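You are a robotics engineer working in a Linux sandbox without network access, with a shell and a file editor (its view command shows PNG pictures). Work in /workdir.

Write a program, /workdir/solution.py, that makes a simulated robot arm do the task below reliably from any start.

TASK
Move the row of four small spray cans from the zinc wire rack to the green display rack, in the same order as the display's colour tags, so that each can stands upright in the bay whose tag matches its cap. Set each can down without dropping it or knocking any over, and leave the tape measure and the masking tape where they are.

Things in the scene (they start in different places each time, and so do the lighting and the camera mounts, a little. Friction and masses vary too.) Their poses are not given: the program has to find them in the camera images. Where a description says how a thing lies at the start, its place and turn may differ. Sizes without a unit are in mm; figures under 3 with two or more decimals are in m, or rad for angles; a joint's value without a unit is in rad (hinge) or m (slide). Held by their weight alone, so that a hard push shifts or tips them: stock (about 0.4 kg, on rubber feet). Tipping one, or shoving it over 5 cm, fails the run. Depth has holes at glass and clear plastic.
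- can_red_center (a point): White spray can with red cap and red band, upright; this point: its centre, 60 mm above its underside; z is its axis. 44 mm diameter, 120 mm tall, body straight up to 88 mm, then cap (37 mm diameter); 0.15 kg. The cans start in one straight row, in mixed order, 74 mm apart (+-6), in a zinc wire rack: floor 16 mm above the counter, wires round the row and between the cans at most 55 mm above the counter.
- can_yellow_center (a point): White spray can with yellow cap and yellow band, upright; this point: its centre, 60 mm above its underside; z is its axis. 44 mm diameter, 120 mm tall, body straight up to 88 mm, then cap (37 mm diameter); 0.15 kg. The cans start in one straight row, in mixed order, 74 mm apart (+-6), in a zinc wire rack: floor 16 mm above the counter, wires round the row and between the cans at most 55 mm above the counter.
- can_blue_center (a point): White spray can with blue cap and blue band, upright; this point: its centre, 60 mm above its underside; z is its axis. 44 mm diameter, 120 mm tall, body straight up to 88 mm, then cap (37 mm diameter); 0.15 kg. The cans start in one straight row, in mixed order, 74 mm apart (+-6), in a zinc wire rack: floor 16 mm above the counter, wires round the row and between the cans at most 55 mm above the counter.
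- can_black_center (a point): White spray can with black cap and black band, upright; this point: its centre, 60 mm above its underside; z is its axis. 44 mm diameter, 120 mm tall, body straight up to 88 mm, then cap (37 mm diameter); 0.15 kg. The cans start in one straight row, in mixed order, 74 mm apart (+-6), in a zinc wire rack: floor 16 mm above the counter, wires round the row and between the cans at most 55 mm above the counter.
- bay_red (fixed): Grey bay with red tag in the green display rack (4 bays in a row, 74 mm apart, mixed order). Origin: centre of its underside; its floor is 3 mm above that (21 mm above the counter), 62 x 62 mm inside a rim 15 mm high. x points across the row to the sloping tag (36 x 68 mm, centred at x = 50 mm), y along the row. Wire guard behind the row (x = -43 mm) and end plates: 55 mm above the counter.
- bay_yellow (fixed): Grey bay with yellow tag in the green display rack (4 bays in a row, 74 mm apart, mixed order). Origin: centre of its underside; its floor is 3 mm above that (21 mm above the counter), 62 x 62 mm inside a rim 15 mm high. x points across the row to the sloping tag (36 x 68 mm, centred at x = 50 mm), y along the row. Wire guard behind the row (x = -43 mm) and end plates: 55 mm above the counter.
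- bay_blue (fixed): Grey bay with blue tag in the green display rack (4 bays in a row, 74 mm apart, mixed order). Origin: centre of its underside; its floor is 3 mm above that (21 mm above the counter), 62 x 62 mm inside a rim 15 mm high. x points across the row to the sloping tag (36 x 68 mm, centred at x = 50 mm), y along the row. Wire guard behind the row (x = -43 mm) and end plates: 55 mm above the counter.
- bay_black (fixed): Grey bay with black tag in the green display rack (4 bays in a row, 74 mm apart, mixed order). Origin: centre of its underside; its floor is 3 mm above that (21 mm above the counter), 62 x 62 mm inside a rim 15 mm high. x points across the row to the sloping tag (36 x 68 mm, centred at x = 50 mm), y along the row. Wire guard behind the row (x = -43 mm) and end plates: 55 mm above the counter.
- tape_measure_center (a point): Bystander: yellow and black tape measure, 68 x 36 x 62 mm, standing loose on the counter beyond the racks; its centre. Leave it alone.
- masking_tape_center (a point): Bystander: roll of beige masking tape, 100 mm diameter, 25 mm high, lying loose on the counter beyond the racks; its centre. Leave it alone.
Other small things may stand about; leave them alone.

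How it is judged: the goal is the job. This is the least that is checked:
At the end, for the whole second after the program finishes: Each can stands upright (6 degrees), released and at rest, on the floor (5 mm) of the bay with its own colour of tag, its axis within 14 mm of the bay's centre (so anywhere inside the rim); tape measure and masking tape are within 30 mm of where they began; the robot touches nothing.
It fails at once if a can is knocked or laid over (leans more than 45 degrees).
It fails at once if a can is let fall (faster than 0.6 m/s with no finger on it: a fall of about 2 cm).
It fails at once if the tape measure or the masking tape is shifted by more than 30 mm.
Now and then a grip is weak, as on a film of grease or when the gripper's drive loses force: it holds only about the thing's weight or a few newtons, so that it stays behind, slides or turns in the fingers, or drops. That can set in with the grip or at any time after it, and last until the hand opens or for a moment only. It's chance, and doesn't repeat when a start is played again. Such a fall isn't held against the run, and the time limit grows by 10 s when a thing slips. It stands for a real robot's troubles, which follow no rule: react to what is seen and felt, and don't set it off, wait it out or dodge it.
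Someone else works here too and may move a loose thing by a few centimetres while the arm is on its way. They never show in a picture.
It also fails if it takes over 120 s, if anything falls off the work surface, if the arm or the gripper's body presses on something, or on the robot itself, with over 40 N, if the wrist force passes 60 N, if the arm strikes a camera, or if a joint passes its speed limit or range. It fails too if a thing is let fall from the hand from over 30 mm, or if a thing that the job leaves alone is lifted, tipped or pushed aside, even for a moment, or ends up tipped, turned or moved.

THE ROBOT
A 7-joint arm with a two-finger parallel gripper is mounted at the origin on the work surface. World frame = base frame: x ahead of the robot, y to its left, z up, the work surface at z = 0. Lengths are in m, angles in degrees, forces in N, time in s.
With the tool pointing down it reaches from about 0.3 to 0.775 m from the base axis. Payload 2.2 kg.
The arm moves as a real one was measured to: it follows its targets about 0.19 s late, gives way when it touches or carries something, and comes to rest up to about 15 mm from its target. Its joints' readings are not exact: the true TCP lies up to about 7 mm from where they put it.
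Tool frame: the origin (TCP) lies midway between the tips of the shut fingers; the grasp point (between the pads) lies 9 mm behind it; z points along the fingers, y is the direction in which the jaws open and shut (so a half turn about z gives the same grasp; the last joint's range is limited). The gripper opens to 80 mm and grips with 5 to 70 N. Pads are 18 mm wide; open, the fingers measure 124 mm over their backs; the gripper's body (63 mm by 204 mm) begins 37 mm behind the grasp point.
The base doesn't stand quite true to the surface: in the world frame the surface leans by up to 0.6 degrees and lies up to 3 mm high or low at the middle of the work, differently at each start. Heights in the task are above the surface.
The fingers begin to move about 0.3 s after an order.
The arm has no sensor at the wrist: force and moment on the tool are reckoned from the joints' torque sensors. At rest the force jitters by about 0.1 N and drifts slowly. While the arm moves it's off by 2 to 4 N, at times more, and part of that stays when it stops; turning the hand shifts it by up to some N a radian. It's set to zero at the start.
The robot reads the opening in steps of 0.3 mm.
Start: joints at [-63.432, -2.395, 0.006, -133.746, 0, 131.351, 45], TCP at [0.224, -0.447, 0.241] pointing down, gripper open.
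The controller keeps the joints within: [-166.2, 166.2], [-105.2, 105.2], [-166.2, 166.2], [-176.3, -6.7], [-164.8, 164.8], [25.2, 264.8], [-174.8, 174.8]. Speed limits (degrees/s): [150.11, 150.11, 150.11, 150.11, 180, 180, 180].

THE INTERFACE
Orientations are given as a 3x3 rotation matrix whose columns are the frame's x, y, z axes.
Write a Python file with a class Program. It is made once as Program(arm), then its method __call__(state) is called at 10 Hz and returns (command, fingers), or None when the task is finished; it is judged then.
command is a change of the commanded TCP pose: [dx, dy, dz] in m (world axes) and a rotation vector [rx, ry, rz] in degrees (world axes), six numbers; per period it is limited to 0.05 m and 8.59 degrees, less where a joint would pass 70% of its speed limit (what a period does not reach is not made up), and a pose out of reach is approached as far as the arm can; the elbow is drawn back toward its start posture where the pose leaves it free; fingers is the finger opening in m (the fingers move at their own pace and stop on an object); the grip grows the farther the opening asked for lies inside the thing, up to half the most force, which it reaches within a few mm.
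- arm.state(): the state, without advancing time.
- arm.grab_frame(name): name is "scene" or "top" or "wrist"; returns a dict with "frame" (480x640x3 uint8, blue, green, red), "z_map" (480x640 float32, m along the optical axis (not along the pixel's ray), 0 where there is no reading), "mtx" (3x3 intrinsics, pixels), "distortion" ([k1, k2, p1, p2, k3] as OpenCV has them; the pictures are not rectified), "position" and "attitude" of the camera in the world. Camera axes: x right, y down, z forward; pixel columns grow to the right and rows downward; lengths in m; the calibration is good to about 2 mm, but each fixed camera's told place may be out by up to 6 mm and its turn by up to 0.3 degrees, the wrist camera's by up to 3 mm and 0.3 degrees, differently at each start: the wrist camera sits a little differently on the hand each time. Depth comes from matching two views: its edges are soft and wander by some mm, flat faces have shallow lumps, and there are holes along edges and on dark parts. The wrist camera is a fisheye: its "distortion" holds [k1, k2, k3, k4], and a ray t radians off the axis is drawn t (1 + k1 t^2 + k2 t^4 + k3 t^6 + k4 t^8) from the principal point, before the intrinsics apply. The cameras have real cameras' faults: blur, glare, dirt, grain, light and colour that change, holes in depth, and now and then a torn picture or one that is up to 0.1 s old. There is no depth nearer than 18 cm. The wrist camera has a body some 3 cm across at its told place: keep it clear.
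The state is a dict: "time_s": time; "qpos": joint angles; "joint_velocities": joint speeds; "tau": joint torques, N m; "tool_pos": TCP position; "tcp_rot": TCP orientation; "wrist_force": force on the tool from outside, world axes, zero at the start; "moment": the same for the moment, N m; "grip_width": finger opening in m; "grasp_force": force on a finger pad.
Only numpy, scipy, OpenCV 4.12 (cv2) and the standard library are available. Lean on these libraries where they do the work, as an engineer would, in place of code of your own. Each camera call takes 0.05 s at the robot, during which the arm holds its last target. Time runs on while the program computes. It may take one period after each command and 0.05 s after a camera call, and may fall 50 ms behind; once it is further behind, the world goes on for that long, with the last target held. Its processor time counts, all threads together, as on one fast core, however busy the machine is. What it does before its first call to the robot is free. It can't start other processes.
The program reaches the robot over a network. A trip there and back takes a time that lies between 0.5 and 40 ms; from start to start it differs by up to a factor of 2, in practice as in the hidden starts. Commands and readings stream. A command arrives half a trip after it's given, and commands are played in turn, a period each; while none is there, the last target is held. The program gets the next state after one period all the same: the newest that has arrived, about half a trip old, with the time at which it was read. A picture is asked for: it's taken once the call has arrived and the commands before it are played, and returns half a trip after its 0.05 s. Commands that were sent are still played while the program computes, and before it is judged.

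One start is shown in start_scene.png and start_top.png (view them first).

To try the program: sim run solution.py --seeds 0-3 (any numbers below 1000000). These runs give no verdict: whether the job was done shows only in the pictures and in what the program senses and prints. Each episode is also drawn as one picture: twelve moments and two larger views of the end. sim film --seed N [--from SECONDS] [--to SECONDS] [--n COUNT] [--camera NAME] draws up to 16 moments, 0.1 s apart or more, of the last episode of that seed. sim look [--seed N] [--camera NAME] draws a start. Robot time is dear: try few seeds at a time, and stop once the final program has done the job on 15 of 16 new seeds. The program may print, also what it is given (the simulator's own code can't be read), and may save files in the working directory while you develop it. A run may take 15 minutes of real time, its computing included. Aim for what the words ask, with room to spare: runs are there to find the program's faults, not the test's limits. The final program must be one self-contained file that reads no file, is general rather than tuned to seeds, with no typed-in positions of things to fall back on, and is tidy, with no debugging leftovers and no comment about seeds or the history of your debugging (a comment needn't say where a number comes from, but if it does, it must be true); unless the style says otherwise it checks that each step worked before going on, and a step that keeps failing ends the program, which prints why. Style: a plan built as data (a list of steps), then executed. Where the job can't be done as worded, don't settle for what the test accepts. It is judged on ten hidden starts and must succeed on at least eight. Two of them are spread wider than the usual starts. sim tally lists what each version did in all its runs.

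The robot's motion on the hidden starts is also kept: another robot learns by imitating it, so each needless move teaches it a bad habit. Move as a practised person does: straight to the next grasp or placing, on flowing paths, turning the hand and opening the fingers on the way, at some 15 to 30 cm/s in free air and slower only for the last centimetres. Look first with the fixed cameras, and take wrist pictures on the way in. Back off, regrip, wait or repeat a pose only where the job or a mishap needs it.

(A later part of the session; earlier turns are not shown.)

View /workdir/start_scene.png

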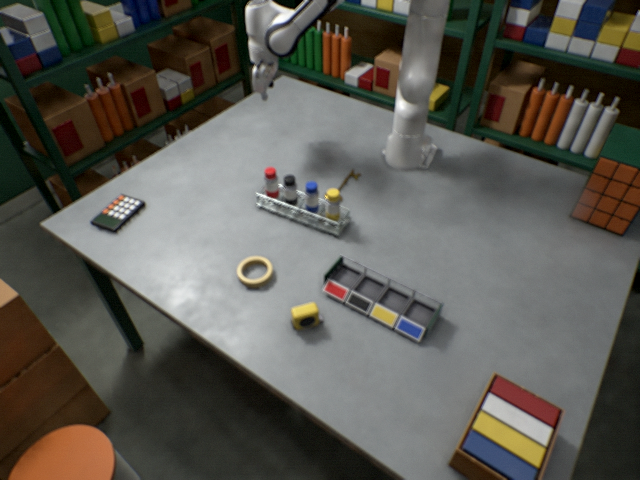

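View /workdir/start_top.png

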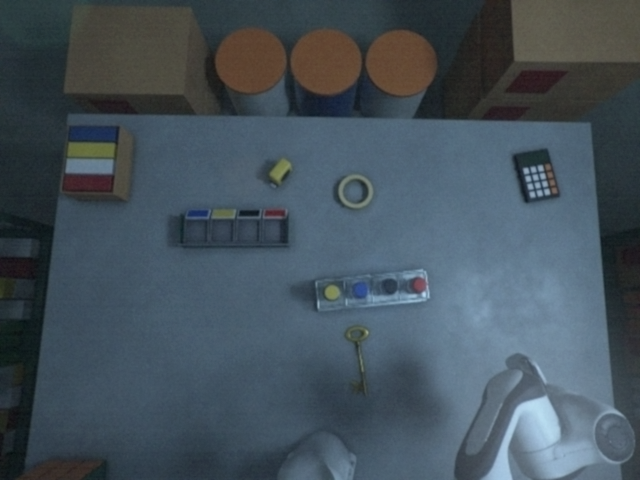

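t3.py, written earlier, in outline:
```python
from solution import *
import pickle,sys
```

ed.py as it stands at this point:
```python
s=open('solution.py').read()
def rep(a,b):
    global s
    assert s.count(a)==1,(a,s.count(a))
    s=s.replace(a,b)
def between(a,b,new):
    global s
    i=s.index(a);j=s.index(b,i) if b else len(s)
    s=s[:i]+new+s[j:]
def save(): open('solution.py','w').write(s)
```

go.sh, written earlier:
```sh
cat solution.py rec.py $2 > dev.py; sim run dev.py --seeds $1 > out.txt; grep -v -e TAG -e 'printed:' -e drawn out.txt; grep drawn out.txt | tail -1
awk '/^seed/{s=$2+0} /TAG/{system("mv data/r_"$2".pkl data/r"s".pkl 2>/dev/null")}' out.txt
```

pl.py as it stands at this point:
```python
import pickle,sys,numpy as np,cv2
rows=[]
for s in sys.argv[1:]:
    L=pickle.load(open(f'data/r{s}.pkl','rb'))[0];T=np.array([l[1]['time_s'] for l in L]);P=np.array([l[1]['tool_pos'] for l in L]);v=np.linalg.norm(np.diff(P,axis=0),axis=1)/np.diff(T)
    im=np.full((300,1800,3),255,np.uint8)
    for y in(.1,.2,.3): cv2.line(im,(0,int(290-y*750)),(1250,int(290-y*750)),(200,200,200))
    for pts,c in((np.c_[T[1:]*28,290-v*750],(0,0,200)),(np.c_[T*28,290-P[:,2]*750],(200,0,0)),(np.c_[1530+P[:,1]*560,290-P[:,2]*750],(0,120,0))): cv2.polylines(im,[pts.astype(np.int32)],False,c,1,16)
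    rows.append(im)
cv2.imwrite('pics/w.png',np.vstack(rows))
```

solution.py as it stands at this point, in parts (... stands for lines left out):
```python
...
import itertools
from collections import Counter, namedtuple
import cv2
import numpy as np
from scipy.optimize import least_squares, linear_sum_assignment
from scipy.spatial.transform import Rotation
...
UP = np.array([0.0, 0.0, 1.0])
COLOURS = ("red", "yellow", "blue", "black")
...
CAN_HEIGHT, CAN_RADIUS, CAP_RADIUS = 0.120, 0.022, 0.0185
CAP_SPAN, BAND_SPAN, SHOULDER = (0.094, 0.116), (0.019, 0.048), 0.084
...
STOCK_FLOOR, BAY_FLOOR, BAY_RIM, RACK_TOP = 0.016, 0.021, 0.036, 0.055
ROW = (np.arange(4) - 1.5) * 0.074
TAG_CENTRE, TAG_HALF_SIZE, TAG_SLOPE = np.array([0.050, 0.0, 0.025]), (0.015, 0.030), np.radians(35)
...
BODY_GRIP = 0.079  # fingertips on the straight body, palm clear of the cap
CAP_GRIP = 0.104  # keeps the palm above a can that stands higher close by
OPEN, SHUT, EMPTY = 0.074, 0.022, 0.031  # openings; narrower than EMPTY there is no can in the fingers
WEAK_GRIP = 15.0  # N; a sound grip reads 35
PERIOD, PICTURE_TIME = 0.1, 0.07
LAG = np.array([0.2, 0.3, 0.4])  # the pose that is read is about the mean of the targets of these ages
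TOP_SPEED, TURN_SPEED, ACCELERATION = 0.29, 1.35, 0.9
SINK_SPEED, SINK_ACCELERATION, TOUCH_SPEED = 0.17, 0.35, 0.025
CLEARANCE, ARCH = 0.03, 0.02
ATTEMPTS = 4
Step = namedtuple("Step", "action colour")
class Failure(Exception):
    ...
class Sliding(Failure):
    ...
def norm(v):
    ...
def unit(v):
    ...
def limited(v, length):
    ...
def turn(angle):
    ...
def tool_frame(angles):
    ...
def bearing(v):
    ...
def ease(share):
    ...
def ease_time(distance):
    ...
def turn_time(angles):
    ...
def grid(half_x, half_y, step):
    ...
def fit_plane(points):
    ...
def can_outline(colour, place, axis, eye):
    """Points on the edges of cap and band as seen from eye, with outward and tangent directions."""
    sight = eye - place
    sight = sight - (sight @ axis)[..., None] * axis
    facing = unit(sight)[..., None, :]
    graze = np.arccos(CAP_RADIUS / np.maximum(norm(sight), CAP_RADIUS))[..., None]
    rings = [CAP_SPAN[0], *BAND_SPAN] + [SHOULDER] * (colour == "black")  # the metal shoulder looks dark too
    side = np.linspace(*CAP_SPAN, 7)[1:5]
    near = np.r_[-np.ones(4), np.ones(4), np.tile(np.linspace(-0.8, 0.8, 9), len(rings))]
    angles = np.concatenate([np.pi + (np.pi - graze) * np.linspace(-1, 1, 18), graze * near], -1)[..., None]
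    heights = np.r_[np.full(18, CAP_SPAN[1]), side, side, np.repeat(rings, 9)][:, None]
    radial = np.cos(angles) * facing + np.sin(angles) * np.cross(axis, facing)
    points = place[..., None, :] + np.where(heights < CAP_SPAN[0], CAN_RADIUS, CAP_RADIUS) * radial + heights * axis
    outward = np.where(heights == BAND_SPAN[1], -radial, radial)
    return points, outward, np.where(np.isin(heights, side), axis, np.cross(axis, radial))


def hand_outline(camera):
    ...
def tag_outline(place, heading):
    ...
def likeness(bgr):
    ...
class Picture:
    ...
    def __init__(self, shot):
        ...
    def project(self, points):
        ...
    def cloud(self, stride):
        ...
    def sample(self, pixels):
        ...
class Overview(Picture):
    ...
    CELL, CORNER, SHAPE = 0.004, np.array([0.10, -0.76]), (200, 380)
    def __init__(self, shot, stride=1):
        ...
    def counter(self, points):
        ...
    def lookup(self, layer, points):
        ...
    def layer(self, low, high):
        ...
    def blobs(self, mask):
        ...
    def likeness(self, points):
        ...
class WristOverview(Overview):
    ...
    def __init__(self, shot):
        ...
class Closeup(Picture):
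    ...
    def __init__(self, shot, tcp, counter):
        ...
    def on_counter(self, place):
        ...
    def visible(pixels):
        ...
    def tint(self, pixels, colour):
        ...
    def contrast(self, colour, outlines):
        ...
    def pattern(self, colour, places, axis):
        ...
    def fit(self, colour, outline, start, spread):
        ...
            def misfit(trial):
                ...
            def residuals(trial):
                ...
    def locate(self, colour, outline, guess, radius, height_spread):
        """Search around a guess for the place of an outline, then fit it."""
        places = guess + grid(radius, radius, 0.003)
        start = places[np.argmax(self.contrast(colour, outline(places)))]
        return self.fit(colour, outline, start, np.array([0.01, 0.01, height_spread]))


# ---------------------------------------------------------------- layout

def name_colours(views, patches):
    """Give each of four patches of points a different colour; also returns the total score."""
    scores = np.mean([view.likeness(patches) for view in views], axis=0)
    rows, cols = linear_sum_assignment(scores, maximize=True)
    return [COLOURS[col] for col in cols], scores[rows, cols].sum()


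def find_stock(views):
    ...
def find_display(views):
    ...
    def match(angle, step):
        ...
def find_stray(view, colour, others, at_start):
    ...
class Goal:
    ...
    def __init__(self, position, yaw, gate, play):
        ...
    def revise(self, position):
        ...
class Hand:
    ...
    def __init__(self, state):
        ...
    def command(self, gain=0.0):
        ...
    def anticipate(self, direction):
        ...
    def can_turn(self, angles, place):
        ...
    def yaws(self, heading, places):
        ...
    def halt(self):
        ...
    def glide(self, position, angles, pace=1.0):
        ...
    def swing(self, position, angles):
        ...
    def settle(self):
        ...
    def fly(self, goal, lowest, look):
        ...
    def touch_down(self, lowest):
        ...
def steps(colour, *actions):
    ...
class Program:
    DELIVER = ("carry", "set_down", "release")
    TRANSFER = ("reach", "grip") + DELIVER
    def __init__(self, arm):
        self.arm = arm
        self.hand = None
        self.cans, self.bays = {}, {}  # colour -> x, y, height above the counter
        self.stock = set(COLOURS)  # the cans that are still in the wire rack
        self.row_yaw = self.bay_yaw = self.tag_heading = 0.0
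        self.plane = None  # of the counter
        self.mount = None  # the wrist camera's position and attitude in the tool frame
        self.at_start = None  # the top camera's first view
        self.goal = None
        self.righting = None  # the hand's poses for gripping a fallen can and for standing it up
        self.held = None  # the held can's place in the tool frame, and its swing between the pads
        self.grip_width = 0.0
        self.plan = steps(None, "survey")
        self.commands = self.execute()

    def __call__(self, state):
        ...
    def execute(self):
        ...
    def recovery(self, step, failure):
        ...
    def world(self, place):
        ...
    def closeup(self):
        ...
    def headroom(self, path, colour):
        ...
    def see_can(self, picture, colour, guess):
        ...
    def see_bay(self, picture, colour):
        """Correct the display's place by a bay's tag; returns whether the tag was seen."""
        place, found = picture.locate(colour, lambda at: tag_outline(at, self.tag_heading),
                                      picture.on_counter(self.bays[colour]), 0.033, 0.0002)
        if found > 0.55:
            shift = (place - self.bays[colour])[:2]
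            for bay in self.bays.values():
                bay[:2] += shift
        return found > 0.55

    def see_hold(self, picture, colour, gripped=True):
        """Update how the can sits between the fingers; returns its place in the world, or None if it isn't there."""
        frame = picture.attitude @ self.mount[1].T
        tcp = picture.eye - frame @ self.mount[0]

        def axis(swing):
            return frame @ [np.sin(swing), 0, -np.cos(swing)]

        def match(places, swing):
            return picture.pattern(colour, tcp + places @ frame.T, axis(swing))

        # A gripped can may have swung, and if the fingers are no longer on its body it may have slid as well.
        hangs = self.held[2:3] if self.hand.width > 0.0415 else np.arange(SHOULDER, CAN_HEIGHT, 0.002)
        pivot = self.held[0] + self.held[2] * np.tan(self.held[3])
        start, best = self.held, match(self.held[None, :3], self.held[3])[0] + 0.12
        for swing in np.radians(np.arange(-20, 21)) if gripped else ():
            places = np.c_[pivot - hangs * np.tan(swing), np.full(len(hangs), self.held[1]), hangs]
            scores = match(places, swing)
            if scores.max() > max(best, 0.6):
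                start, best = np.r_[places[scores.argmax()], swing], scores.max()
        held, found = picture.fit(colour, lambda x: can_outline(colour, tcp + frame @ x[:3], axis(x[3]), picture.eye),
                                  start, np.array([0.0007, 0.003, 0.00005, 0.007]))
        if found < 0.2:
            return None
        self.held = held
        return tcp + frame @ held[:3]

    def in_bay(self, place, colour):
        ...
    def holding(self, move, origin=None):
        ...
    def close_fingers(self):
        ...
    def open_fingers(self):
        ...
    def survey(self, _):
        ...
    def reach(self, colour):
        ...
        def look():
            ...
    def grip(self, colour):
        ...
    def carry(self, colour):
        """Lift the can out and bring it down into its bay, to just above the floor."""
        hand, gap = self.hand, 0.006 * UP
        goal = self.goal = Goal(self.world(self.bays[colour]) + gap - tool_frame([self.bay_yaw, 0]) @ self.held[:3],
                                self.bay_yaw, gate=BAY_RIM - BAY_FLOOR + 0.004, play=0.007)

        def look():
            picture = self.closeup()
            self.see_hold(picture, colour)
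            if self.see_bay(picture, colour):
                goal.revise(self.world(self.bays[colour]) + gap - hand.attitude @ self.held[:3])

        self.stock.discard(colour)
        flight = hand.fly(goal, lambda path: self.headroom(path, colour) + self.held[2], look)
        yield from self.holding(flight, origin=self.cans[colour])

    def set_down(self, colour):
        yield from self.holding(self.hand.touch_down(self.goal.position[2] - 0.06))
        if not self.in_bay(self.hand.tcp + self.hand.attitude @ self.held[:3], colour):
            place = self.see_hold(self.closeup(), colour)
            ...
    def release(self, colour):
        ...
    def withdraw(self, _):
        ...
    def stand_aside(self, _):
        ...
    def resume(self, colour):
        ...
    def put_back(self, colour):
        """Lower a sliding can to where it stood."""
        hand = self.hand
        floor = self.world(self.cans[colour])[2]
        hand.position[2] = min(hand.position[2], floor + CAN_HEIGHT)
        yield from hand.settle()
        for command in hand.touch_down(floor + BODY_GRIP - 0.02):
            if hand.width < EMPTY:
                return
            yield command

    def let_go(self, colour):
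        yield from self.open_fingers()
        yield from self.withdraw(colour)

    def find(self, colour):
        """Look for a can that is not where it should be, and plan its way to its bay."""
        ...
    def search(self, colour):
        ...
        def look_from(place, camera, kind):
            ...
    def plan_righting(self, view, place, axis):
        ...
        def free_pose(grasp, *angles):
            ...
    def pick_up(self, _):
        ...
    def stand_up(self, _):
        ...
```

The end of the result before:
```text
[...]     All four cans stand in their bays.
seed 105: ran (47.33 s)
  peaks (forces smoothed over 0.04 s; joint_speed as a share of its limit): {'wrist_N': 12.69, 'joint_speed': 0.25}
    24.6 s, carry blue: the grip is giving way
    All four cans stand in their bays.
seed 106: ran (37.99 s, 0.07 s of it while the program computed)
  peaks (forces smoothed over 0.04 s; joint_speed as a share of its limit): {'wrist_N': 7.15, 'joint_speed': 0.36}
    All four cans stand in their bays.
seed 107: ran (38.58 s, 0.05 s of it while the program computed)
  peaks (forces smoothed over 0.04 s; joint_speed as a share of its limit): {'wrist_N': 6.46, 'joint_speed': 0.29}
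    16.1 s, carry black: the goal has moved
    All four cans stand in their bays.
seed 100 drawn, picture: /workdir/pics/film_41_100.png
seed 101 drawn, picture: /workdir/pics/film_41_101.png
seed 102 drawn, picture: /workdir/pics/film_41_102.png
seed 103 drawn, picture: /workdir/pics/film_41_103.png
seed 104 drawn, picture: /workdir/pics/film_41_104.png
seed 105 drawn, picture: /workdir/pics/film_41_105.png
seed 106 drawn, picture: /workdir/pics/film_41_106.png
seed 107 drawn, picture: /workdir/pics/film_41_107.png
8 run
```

```bash
cd /workdir; cat > ends.py <<'E'
import cv2,sys,numpy as np
ims=[]
for f in sys.argv[1:]:
    a=cv2.imread(f);im=np.hstack([cv2.resize(a[675:,:600],(480,360)),cv2.resize(a[490:625,960:1140],(480,360),interpolation=2)]);cv2.putText(im,f[-7:-4],(200,25),0,.8,(0,0,255),2);ims.append(im)
cv2.imwrite('pics/w.png',np.vstack([np.hstack(ims[i:i+2]) for i in range(0,len(ims),2)]))
E
python3 ends.py pics/film_41_*; sim film --seed 107 --from 15.2 --to 17.4 --n 12 --camera wrist
```

View /workdir/pics/w.png

```text
picture: /workdir/pics/part_0_107.png
```

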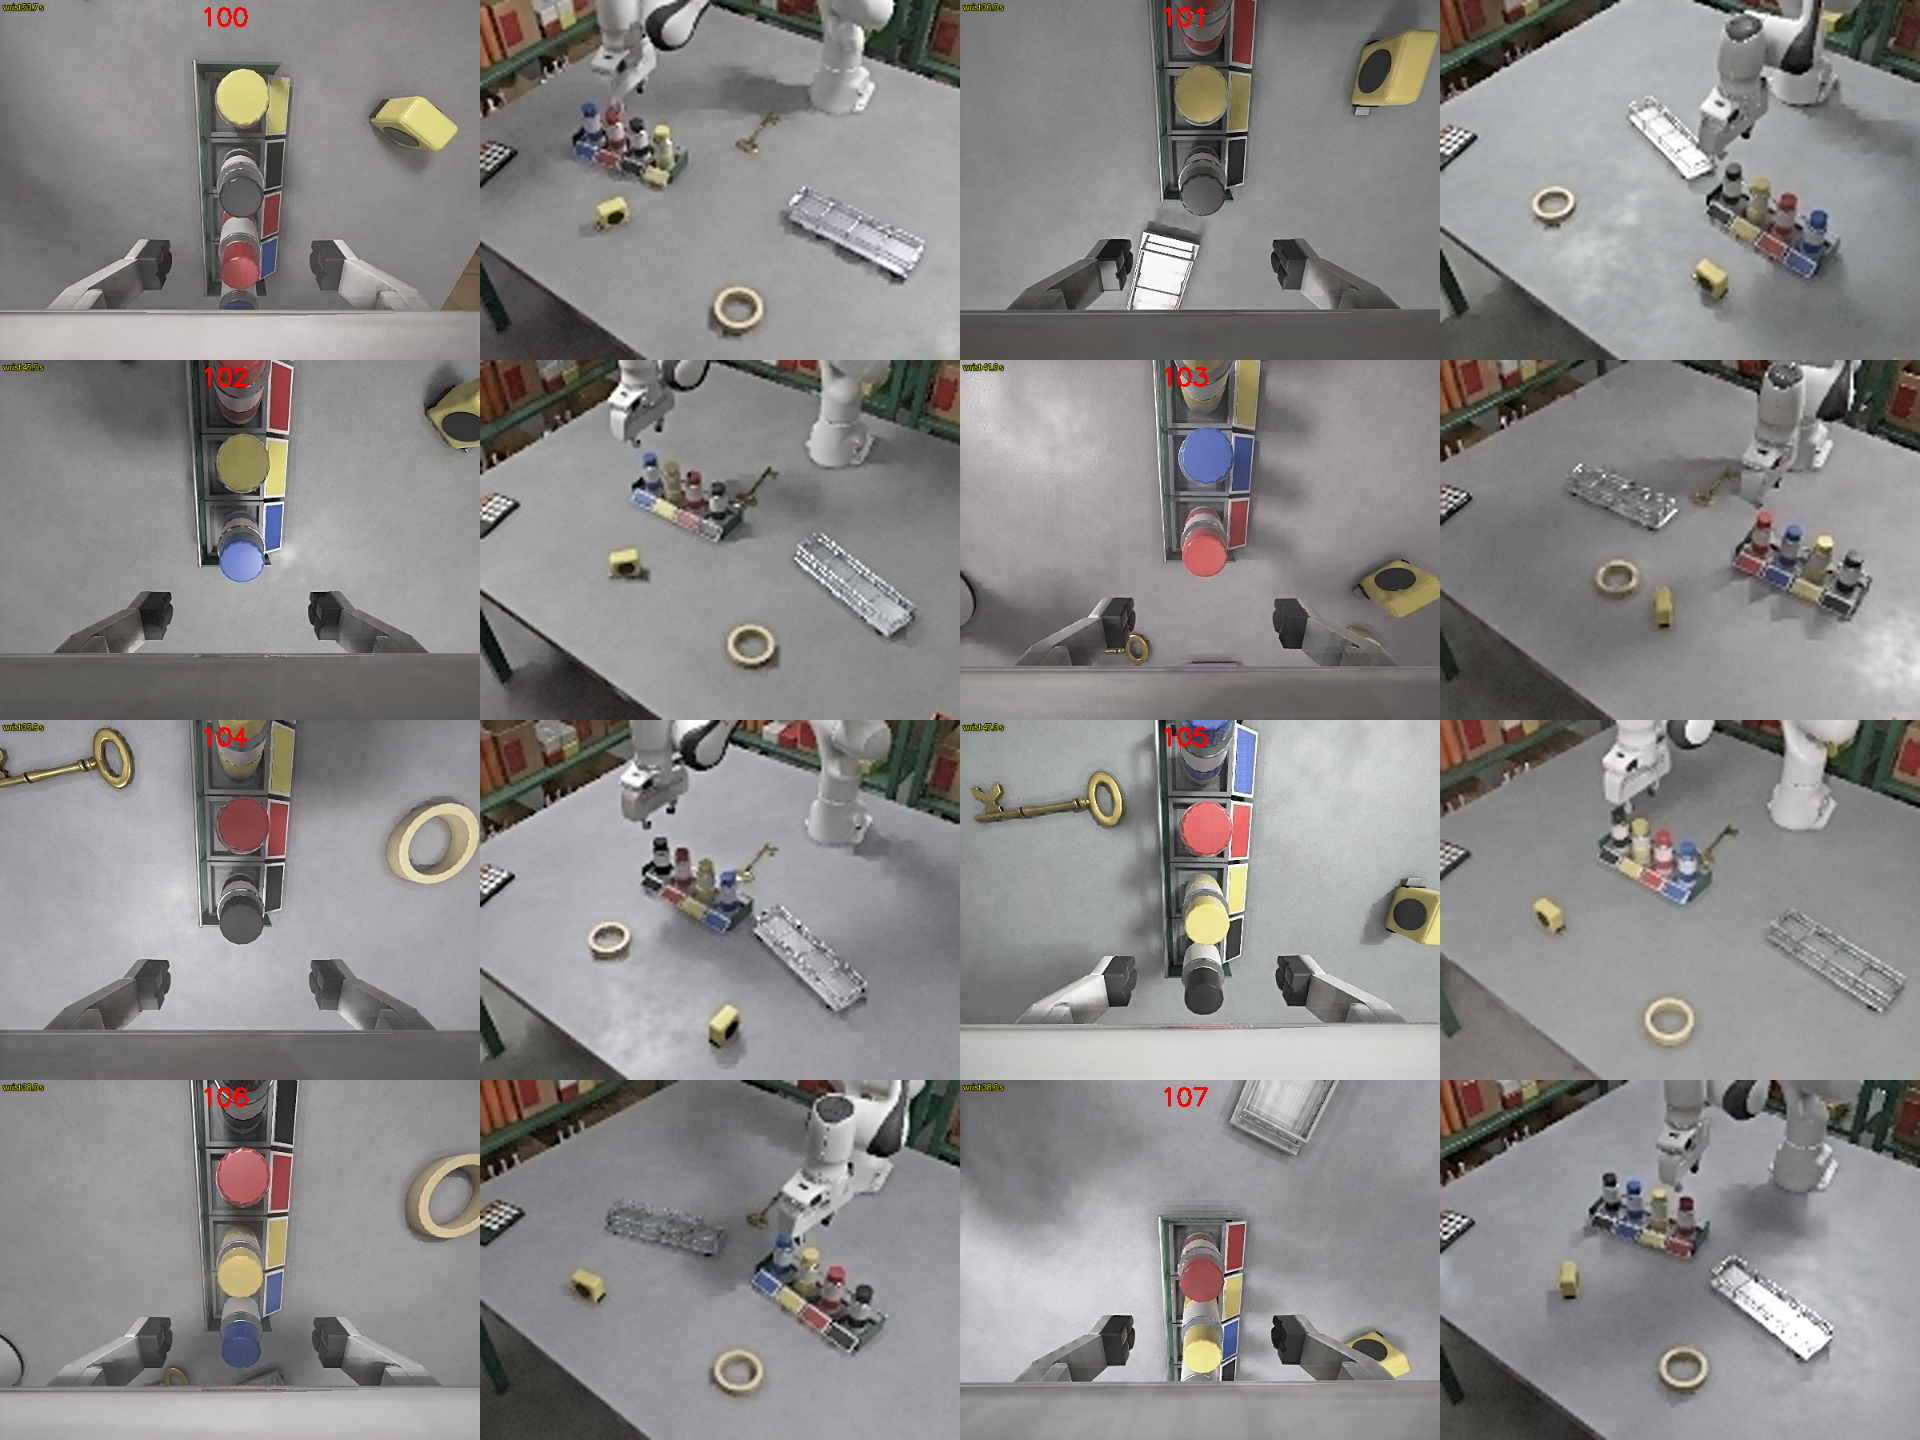

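```bash
cd /workdir; cp pics/part_0_107.png pics/a107.png; sim film --seed 100 --from 26.1 --to 28.9 --n 4 --camera wrist;sim film --seed 100 --from 40.8 --to 43.6 --n 4 --camera wrist; sim film --seed 102 --from 22.7 --to 25.5 --n 4 --camera wrist; sim film --seed 105 --from 24.2 --to 27 --n 4 --camera wrist; python3 - <<'E'
import cv2,glob,numpy as np
fs=sorted(f for f in glob.glob('pics/part_*') if '107' not in f);print(fs)
cv2.imwrite('pics/f.png',np.vstack([cv2.imread(f) for f in fs]))
E
bash go.sh 107; python3 an.py sum 107; python3 an.py log 107 14.8 17
```

View /workdir/pics/a107.png

View /workdir/pics/f.png

```text
picture: /workdir/pics/part_1_100.png
picture: /workdir/pics/part_2_100.png
picture: /workdir/pics/part_3_102.png
picture: /workdir/pics/part_4_105.png
['pics/part_1_100.png', 'pics/part_2_100.png', 'pics/part_3_102.png', 'pics/part_4_105.png']
seed 107: ran (37.89 s, 0.06 s of it while the program computed)
  peaks (forces smoothed over 0.04 s; joint_speed as a share of its limit): {'wrist_N': 7.18, 'joint_speed': 0.29}
    All four cans stand in their bays.
1 run
seed 107 drawn, picture: /workdir/pics/film_42_107.png
seed 107
  grip     blue   5.0 [ 0.8 -0.2 -0.3] w43.2 f35 [ 0.   0.  78.4  0.1] [50, 62, 94] []
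  set_down blue   8.1 [-0.5 -0.9 -6.5] w43.2 f35 [ 2.1 -0.1 78.4 -0.2] [60, 100, 100] [39, 56, 58]
  grip     black  12.8 [ 0.9 -0.1 -0.7] w43.2 f35 [ 0.   0.1 78.3  0.1] [35, 35, 62, 69] []
  set_down black  17.4 [ 0.6 -1.3 -6.3] w43.2 f35 [ 1.4 -0.  78.3 -0.1] [52, 92, 100, 67, 75] [40, 45, 50, 51, 46]
  grip     yellow 22.5 [ 0.8 -0.4 -1. ] w43.2 f35 [-0.2  0.6 77.9 -0.2] [45, 86, 90] []
  set_down yellow 26.4 [ 0.5 -1.  -6.4] w43.2 f35 [ 1.9 -0.5 77.9 -0.2] [45, 95, 100, 100] [41, 45, 49, 56]
  grip     red    31.1 [ 1.4 -0.3  0. ] w43.2 f35 [ 0.2  0.4 78.9 -0.4] [58, 66, 92] []
  set_down red    34.9 [ 0.4 -1.2 -6.5] w43.2 f35 [ 2.4 -0.4 78.9 -0.7] [37, 87, 100, 100] [47, 56, 56, 58]
carry 14.89 [ 480.1 -235.5  276. ] [ 482.  -165.7  271.5] [ 4.8 -5.3  0. ] F [-0.8  6.4 -0.7] 43.2 35
carry 14.99 [ 478.8 -255.7  272.5] [ 480.2 -192.1  272.7] [ 5.  -5.5  0. ] F [ 1.4  5.  -1.5] 43.2 35
carry 15.09 [ 477.7 -273.2  265.5] [ 478.9 -216.8  272.9] [ 5.  -5.8  0. ] F [ 1.2  5.6 -1.4] 43.2 35
carry 15.19 [ 476.8 -287.5  255. ] [ 478.1 -239.2  271.9] [ 5.  -5.9  0. ] F [ 2.1  5.5 -0.8] 43.2 35
carry 15.29 [ 475.8 -303.6  227.1] [ 477.  -259.1  268.7] [ 4.9 -6.1  0. ] F [ 3.1  6.7 -0.8] 43.2 35
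        shot 14 [ 0.8  0.1 78.3  3.9] 0.40
        shot 14 [ 473.2 -312.     5.5] 0.53
carry 15.46 [ 475.5 -307.6  210.1] [ 473.8 -284.2  257.2] [ 4.9 -6.2  0. ] F [ 1.5  5.9 -2. ] 43.2 35
carry 15.56 [ 474.6 -311.2  181.6] [ 473.  -293.4  247.2] [ 4.9 -6.2  0. ] F [1.  5.5 1.1] 43.2 35
        shot 15 [ 1.   0.  78.3  1.6] 0.45
        shot 15 [ 473.3 -310.1    5.1] 0.93
carry 15.72 [ 474.6 -311.2  168.1] [ 471.8 -307.   218.6] [ 4.8 -6.3  0. ] F [-0.4  5.  -1.2] 43.2 35
carry 15.82 [ 475.6 -311.   143.9] [ 471.9 -311.8  201.9] [ 5.5 -5.7  0. ] F [ 0.5  7.9 -0.5] 43.2 35
        shot 16 [ 1.1  0.1 78.3  2. ] 0.50
        shot 16 [ 474.  -309.7    4.8] 1.00
carry 15.99 [ 475.6 -311.   133.1] [ 473.9 -315.5  173.3] [ 5.7 -4.9  0. ] F [-0.1  3.5 -2.4] 43.2 35
carry 16.09 [ 475.4 -300.9  128.9] [ 475.2 -315.7  159.8] [ 5.3 -5.5  0. ] F [ 0.9  6.5 -0.6] 43.2 35
        shot 17 [ 1.3  0.1 78.3 -0.1] 0.52
        shot 17 [ 472.9 -299.6    4.7] 0.68
carry 16.26 [ 475.4 -300.9  128.9] [ 477.1 -314.3  137.2] [ 5.1 -5.9  0. ] F [0.8 4.6 0.9] 43.2 35
carry 16.36 [ 475.7 -300.8  128.8] [ 477.4 -312.6  128.4] [ 5. -6.  0.] F [-2.   5.8 -0.9] 43.2 35
        shot 18 [ 1.4 -0.  78.3 -1. ] 0.47
        shot 18 [ 473.1 -299.5    4.4] 0.75
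carry 16.52 [ 475.7 -300.8  125.3] [ 478.4 -306.9  123.6] [ 4.9 -6.1  0. ] F [ 1.   6.6 -1. ] 43.2 35
carry 16.62 [ 475.7 -300.8  118.2] [ 479.1 -306.   123.5] [ 4.2 -5.1  0. ] F [ 0.3  5.5 -0.8] 43.2 35
carry 16.73 [ 475.7 -300.8  112.8] [ 479.3 -306.1  123.3] [ 3.5 -4.   0. ] F [-0.2  6.  -0.8] 43.2 35
set_down 16.82 [ 475.7 -300.8  110.3] [ 478.9 -306.1  122.2] [ 3.  -3.2  0. ] F [ 0.7  4.7 -1.2] 43.2 35
set_down 16.93 [ 475.7 -300.8  107.8] [ 477.8 -305.4  118.6] [ 2.7 -2.5  0. ] F [ 3.   5.5 -0.6] 43.2 35
```

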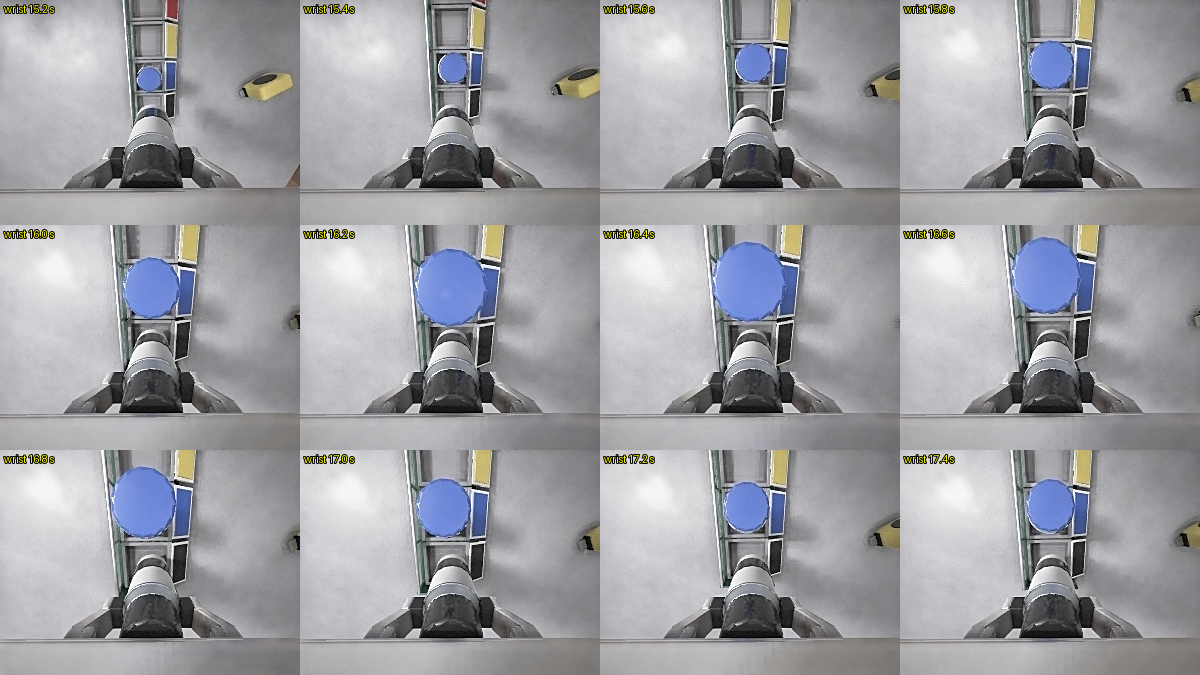

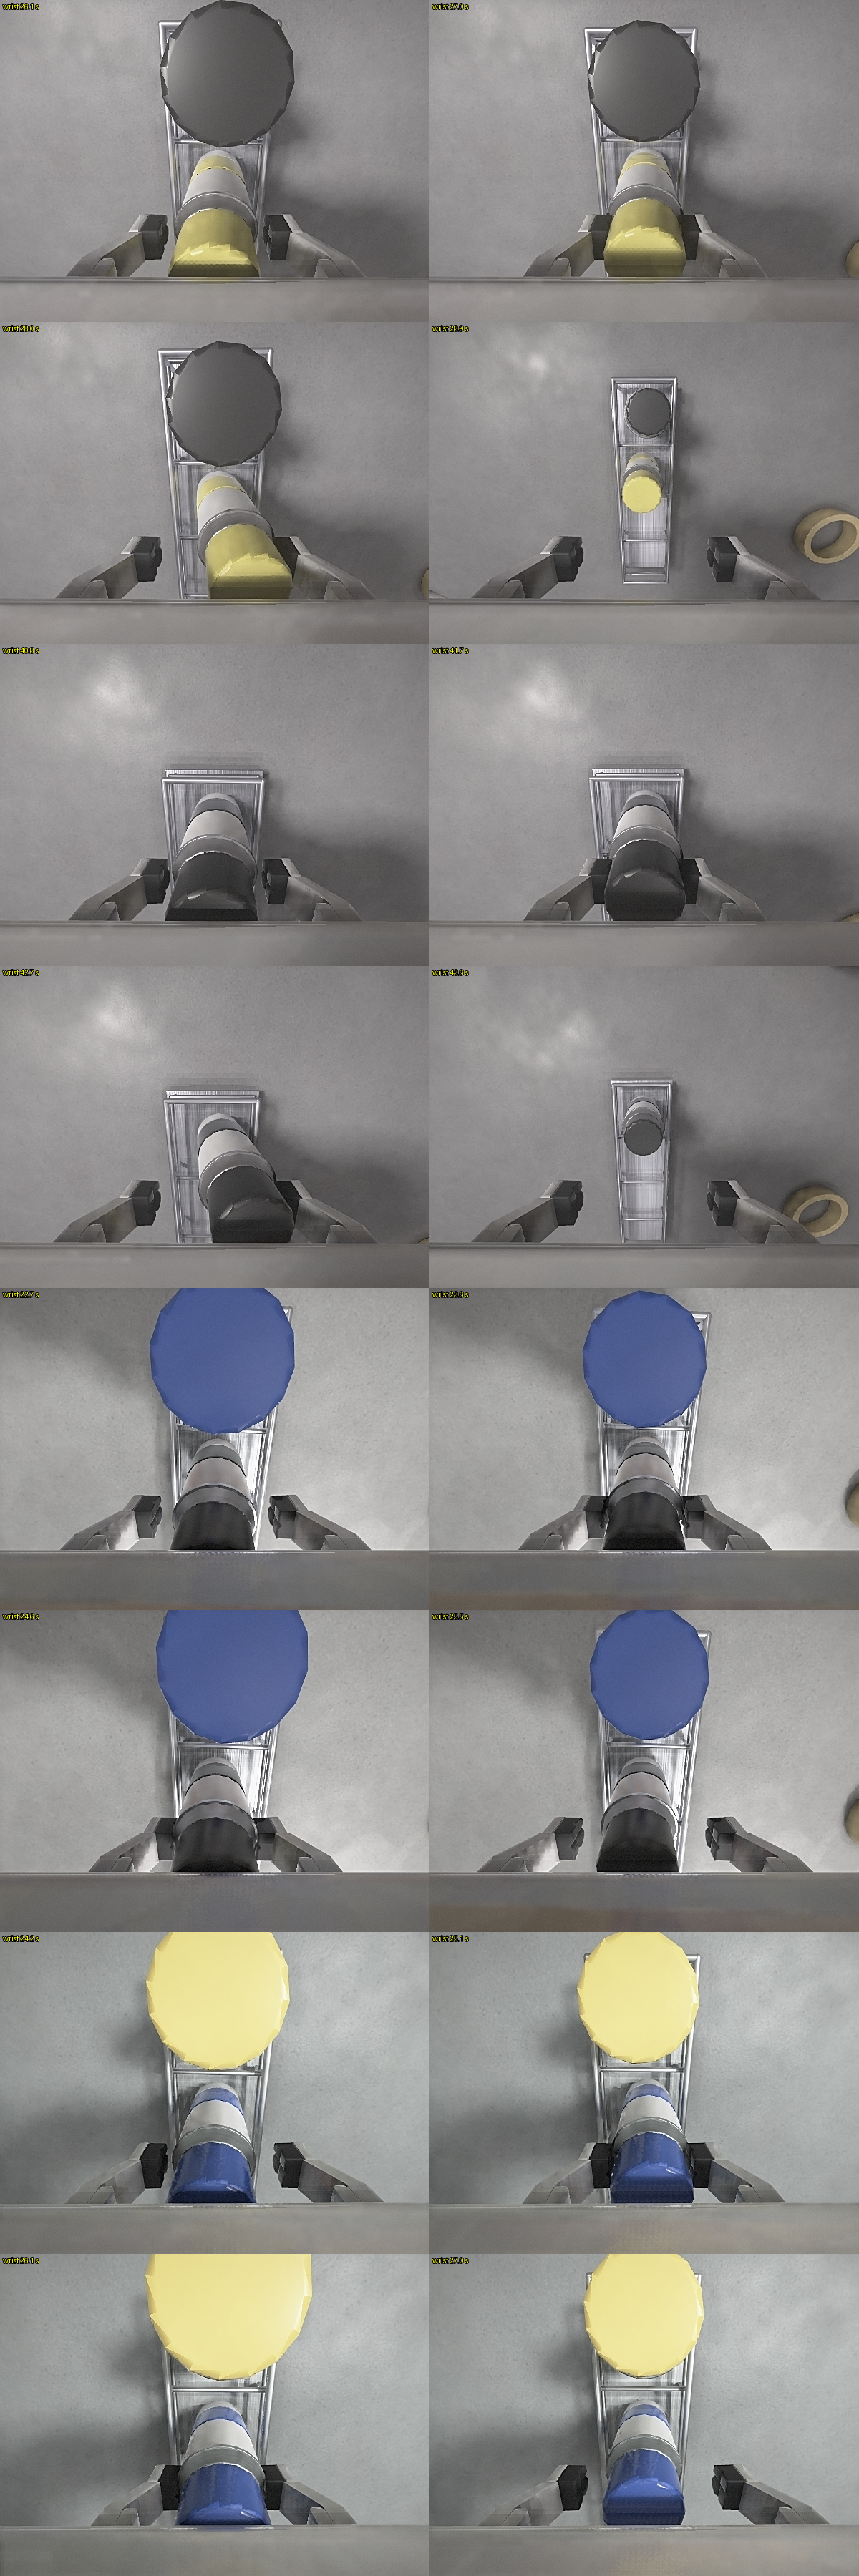

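```bash
cd /workdir; cat > t6.py <<'E'
from t3 import *
import time
bad=n=0;TT=[];Q=[]
for s in sys.argv[1:]:
    L,S,F=pickle.load(open(f'data/r{s}.pkl','rb'));V=[Overview(dec(S[0])),Overview(dec(S[1]),2)];bays,hd=find_display(V);cans,_=find_stock(V);R={}
    for k,x in enumerate(S):
        a,c=x[1]
        if a not in('carry','release','reach') or k<3: continue
        p=Closeup(dec(x),x[2]['tool_pos'],V[0].plane);t=time.process_time()
        if a=='reach': r,q=p.locate(c,lambda at:can_outline(c,at,UP,p.eye),p.on_counter(cans[c])+.016*UP,.06,.001)
        else: r,q=p.locate(c,lambda at:tag_outline(at,hd),p.on_counter(bays[c]),.033,.0002)
        TT.append(time.process_time()-t)
        if q>(.45 if a=='reach' else .55): R.setdefault((a=='reach',c),[]).append([*r[:2]*1e3,q*100,k])
    for key,v in R.items():
        v=np.array(v);d=norm(v[:,:2]-v[np.argmax(v[:,2]+v[:,3]*.01),:2]);n+=len(v)
        if (d>5.5).any(): bad+=(d>5.5).sum();print(s,key,d,v[:,2],v[:,3])
print(bad,n,max(TT))
E
S="1 2 3 4 5 6 7 8 13 14 15 16 107"; python3 t6.py $S
python3 - <<'E'
from ed import *
between('        """Search around a guess for','\n\n# ---------------------------------------------------------------- layout','''        """Search around a guess for the place of an outline: the best fit from the three likeliest starts."""
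        places = guess + grid(radius, radius, 0.003)
        scores, fits = self.contrast(colour, outline(places)), []
        for _ in range(3):
            start = places[scores.argmax()]
            fits.append(self.fit(colour, outline, start, np.array([0.01, 0.01, height_spread])))
            scores[norm(places - start) < 0.005] = -1
        return max(fits, key=lambda fit: fit[1])
''')
between("        hand.position[2] = min(hand.position[2], floor","    def let_go",'''        top = floor + CAN_HEIGHT  # fingers already sent past it may shut above the cap, and must not land on it
        hand.position[2] = top if hand.position[2] > top else hand.tcp[2]
        yield from hand.settle()
        for command in hand.touch_down(floor + BODY_GRIP - 0.02):
            yield command
            if hand.width < EMPTY:
                break
        hand.position[2] += 0.004  # fingers that rest on the shoulder would drag the can as they open
        yield from hand.settle()

''')
save()
E
python3 t6.py $S
```

```text
1 (False, 'black') [9.  3.5 0.  0.1] [ 72.5  75.  100.   97.5] [12. 13. 14. 15.]
1 (True, 'yellow') [7.4 0.4 0. ] [83.  69.8 92.5] [22. 23. 24.]
3 (True, 'yellow') [6.2 0.4 0. ] [81.1 92.5 94.3] [10. 11. 12.]
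5 (False, 'black') [ 3.8  2.3 12.   0.   6. ] [ 72.5  75.   62.5 100.   77.5] [21. 22. 23. 24. 25.]
6 (False, 'black') [7.5 8.6 0.3 0.  2.3] [75.  80.  77.5 80.  75. ] [21. 22. 23. 24. 25.]
7 (False, 'blue') [5.9 0.5 0.6 0. ] [57.5 95.  75.  97.5] [ 7.  8.  9. 10.]
7 (True, 'black') [6.3 0.3 0. ] [48.4 79.  79. ] [22. 23. 24.]
7 (False, 'black') [0.8 1.4 0.5 9.1 0.3 0.2 0.4 0. ] [100.  100.  100.   60.   67.5  80.  100.  100. ] [25. 26. 27. 29. 30. 31. 32. 33.]
13 (True, 'yellow') [7.9 0.4 0.  0. ] [45.3 73.6 92.5 92.5] [20. 21. 22. 23.]
14 (False, 'black') [ 0.5 15.   0. ] [100.   67.5 100. ] [ 8.  9. 10.]
14 (True, 'yellow') [6.1 0. ] [77.4 84.9] [12. 13.]
15 (True, 'red') [6.  0.6 0.  0.4] [52.8 54.7 79.2 73.6] [12. 13. 14. 15.]
15 (False, 'red') [11.6  3.7  1.8  1.   0.6  0. ] [ 57.5 100.  100.  100.  100.  100. ] [16. 17. 18. 19. 20. 21.]
107 (False, 'black') [1.9 0.9 9.2 0.  0.5] [ 92.5 100.   62.5 100.   92.5] [15. 16. 17. 18. 19.]
16 397 0.07986560000000154
1 (False, 'black') [13.4  3.5  0.   0.1] [ 75.   75.  100.   97.5] [12. 13. 14. 15.]
1 (True, 'yellow') [7.4 0.5 0. ] [88.7 69.8 96.2] [22. 23. 24.]
3 (True, 'yellow') [6.1 0.3 0. ] [86.8 92.5 96.2] [10. 11. 12.]
3 (True, 'red') [6.4 0.  0.5] [50.9 96.2 94.3] [24. 25. 26.]
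6 (False, 'black') [10.5  0.8  0.4  0.   0.3] [ 80.   80.  100.  100.   97.5] [21. 22. 23. 24. 25.]
7 (False, 'blue') [6.  1.  0.9 0. ] [ 60.   95.   87.5 100. ] [ 7.  8.  9. 10.]
7 (True, 'black') [1.6 6.3 0.3 0. ] [51.6 48.4 79.  79. ] [21. 22. 23. 24.]
8 (False, 'black') [10.6  2.3  1.4  0.8  0.4  0.4  0. ] [ 57.5  67.5 100.   80.  100.  100.  100. ] [44. 45. 46. 47. 48. 49. 50.]
13 (True, 'black') [6.4 0.9 0.  0.3] [46.8 67.7 77.4 75.8] [3. 4. 5. 6.]
13 (True, 'yellow') [11.8  0.5  0.1  0. ] [ 47.2  73.6  92.5 100. ] [20. 21. 22. 23.]
14 (True, 'yellow') [4.4 6.  0. ] [64.2 81.1 86.8] [11. 12. 13.]
15 (True, 'red') [6.2 0.3 0.  0.2] [52.8 60.4 86.8 73.6] [12. 13. 14. 15.]
15 (False, 'red') [11.4  3.7  1.8  1.   0.6  0. ] [ 60. 100. 100. 100. 100. 100.] [16. 17. 18. 19. 20. 21.]
15 (True, 'black') [ 3.3 40.5  0.   2.3] [51.6 64.5 75.8 64.5] [22. 23. 24. 25.]
14 408 0.10814050100000117
```

```bash
cd /workdir; python3 - <<'E'
from ed import *
rep("key=lambda fit: fit[1])","key=lambda fit: fit[1] + self.contrast(colour, outline(fit[0][None]))[0])")
save()
E
python3 t6.py 1 2 3 4 5 6 7 8 13 14 15 16 107; python3 an.py pic 15:22,23,24; python3 - <<'E'
from t3 import *
L,S,F=pickle.load(open('data/r15.pkl','rb'));V=[Overview(dec(S[0])),Overview(dec(S[1]),2)];cans,_=find_stock(V)
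f0=Closeup.fit
def f(s,c,o,st,sp):
    r=f0(s,c,o,st,sp);print('  ',r[0]*1e3,round(r[1],2),s.contrast(c,o(st[None]))*100,s.contrast(c,o(r[0][None]))*100);return r
Closeup.fit=f
for k in(22,23,24,25):
    print(k);p=Closeup(dec(S[k]),S[k][2]['tool_pos'],V[0].plane);p.locate('black',lambda at:can_outline('black',at,UP,p.eye),p.on_counter(cans['black'])+.016*UP,.06,.001)
E
```

View /workdir/pics/w.png

```text
1 (False, 'black') [13.4  8.9  0.   0.1] [ 75.   75.  100.   97.5] [12. 13. 14. 15.]
1 (True, 'yellow') [7.4 0.6 0. ] [88.7 69.8 96.2] [22. 23. 24.]
3 (True, 'yellow') [6.1 0.4 0. ] [86.8 92.5 96.2] [10. 11. 12.]
7 (False, 'blue') [6.  1.  0.9 0. ] [ 60.   95.   87.5 100. ] [ 7.  8.  9. 10.]
7 (True, 'black') [1.6 6.3 0.3 0. ] [51.6 48.4 79.  79. ] [21. 22. 23. 24.]
7 (False, 'black') [0.7 1.4 0.4 9.  0.3 0.2 0.4 0. ] [100. 100. 100.  60.  70.  80. 100. 100.] [25. 26. 27. 29. 30. 31. 32. 33.]
13 (True, 'yellow') [7.8 0.5 0.1 0. ] [ 45.3  73.6  92.5 100. ] [20. 21. 22. 23.]
14 (True, 'yellow') [4.4 6.  0. ] [64.2 81.1 86.8] [11. 12. 13.]
15 (True, 'red') [6.2 0.3 0.  0.2] [52.8 60.4 86.8 73.6] [12. 13. 14. 15.]
15 (False, 'red') [11.4  3.9  1.8  1.   0.5  0. ] [ 60. 100. 100. 100. 100. 100.] [16. 17. 18. 19. 20. 21.]
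11 405 0.12037885699999862
22
   [478.2 223.5  20.8] 0.52 [61.1] [57.9]
   [479.1 225.   21.2] 0.4 [53.5] [60.6]
   [479.7 226.9  21.5] 0.48 [51.9] [58.5]
23
   [478.4 225.1  20.9] 0.55 [59.9] [68.8]
   [496.8 263.   21.4] 0.65 [42.1] [-22.]
   [484.6 263.9  21.2] 0.37 [38.7] [34.6]
24
   [478.8 226.7  17.7] 0.76 [74.7] [75.3]
   [479.9 234.3  23.3] 0.39 [33.2] [31.7]
   [476.7 259.   21.4] 0.29 [32.6] [32.5]
25
   [478.  224.5  19.7] 0.65 [52.] [53.4]
   [528.7 168.5  20.8] 0.24 [28.9] [21.7]
   [511.8 187.9  19.7] 0.23 [26.5] [28.7]
```

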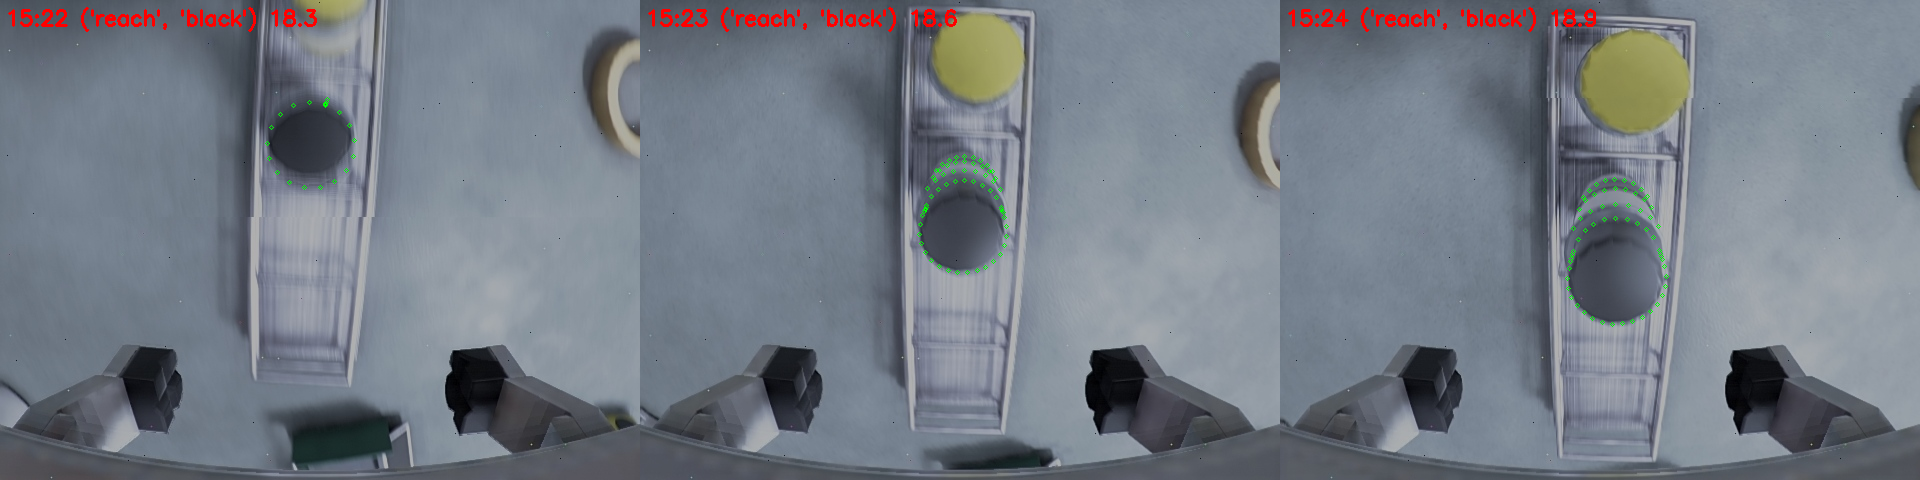

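```bash
cd /workdir; python3 - <<'E'
from ed import *
rep("np.maximum(norm(sight), CAP_RADIUS))[..., None]","np.maximum(norm(sight), 0.03))[..., None]  # arcs stay spread from right above")
between("        if found > 0.55:\n            shift","    def see_hold",'''        shift = (place - self.bays[colour])[:2]
        if found < 0.55 or found < self.best_sight[colour] - 0.15 and norm(shift) > 0.005:
            return False  # a poor view does not overrule a good one
        self.best_sight[colour] = max(found, self.best_sight[colour])
        for bay in self.bays.values():
            bay[:2] += shift
        return True

''')
rep("        self.row_yaw = self.bay_yaw =","        self.best_sight = {}  # colour -> the largest share of the tag's outline found on this approach\n        self.row_yaw = self.bay_yaw =")
rep("        self.stock.discard(colour)\n","        self.stock.discard(colour)\n        self.best_sight[colour] = 0.0\n")
save()
E
python3 t6.py 1 2 3 4 5 6 7 8 13 14 15 16 107 | tail -12;  sim run solution.py --seeds 200-207 | grep -v -e printed -e drawn
```

```text
1 (False, 'black') [13.4  8.9  0.   0.1] [ 75.   75.  100.   97.5] [12. 13. 14. 15.]
1 (True, 'yellow') [7.4 0.6 0. ] [88.7 69.8 96.2] [22. 23. 24.]
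3 (True, 'yellow') [6.1 0.4 0. ] [86.8 92.5 96.2] [10. 11. 12.]
7 (False, 'blue') [6.  1.  0.9 0. ] [ 60.   95.   87.5 100. ] [ 7.  8.  9. 10.]
7 (True, 'black') [4.  6.3 0.3 0. ] [51.6 48.4 79.  79. ] [21. 22. 23. 24.]
7 (False, 'black') [0.7 1.4 0.4 9.  0.3 0.2 0.4 0. ] [100. 100. 100.  60.  70.  80. 100. 100.] [25. 26. 27. 29. 30. 31. 32. 33.]
13 (True, 'yellow') [7.8 0.5 0.1 0. ] [ 45.3  73.6  92.5 100. ] [20. 21. 22. 23.]
14 (True, 'yellow') [4.4 6.  0. ] [64.2 81.1 86.8] [11. 12. 13.]
15 (False, 'red') [11.4  3.9  1.8  1.   0.5  0. ] [ 60. 100. 100. 100. 100. 100.] [16. 17. 18. 19. 20. 21.]
10 404 0.12512524899999988
seed 200: ran (35.88 s, 0.05 s of it while the program computed)
  peaks (forces smoothed over 0.04 s; joint_speed as a share of its limit): {'wrist_N': 9.0, 'joint_speed': 0.22}
    All four cans stand in their bays.
seed 201: ran (43.66 s, 0.1 s of it while the program computed)
  peaks (forces smoothed over 0.04 s; joint_speed as a share of its limit): {'wrist_N': 8.06, 'joint_speed': 0.22}
    All four cans stand in their bays.
seed 202: ran (38.19 s, 0.11 s of it while the program computed)
  peaks (forces smoothed over 0.04 s; joint_speed as a share of its limit): {'wrist_N': 5.78, 'joint_speed': 0.26}
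    All four cans stand in their bays.
seed 203: ran (36.08 s, 0.15 s of it while the program computed)
  peaks (forces smoothed over 0.04 s; joint_speed as a share of its limit): {'wrist_N': 9.05, 'joint_speed': 0.27}
    All four cans stand in their bays.
seed 204: ran (40.81 s, 0.05 s of it while the program computed)
  peaks (forces smoothed over 0.04 s; joint_speed as a share of its limit): {'wrist_N': 4.66, 'joint_speed': 0.24}
    All four cans stand in their bays.
seed 205: ran (36.61 s)
  peaks (forces smoothed over 0.04 s; joint_speed as a share of its limit): {'wrist_N': 8.78, 'joint_speed': 0.28}
    All four cans stand in their bays.
seed 206: ran (41.17 s)
  peaks (forces smoothed over 0.04 s; joint_speed as a share of its limit): {'wrist_N': 8.35, 'joint_speed': 0.22}
    All four cans stand in their bays.
seed 207: ran (49.78 s, 0.17 s of it while the program computed)
  peaks (forces smoothed over 0.04 s; joint_speed as a share of its limit): {'wrist_N': 9.02, 'joint_speed': 0.22}
    27.4 s, carry black: the grip is giving way
    All four cans stand in their bays.
8 run
```

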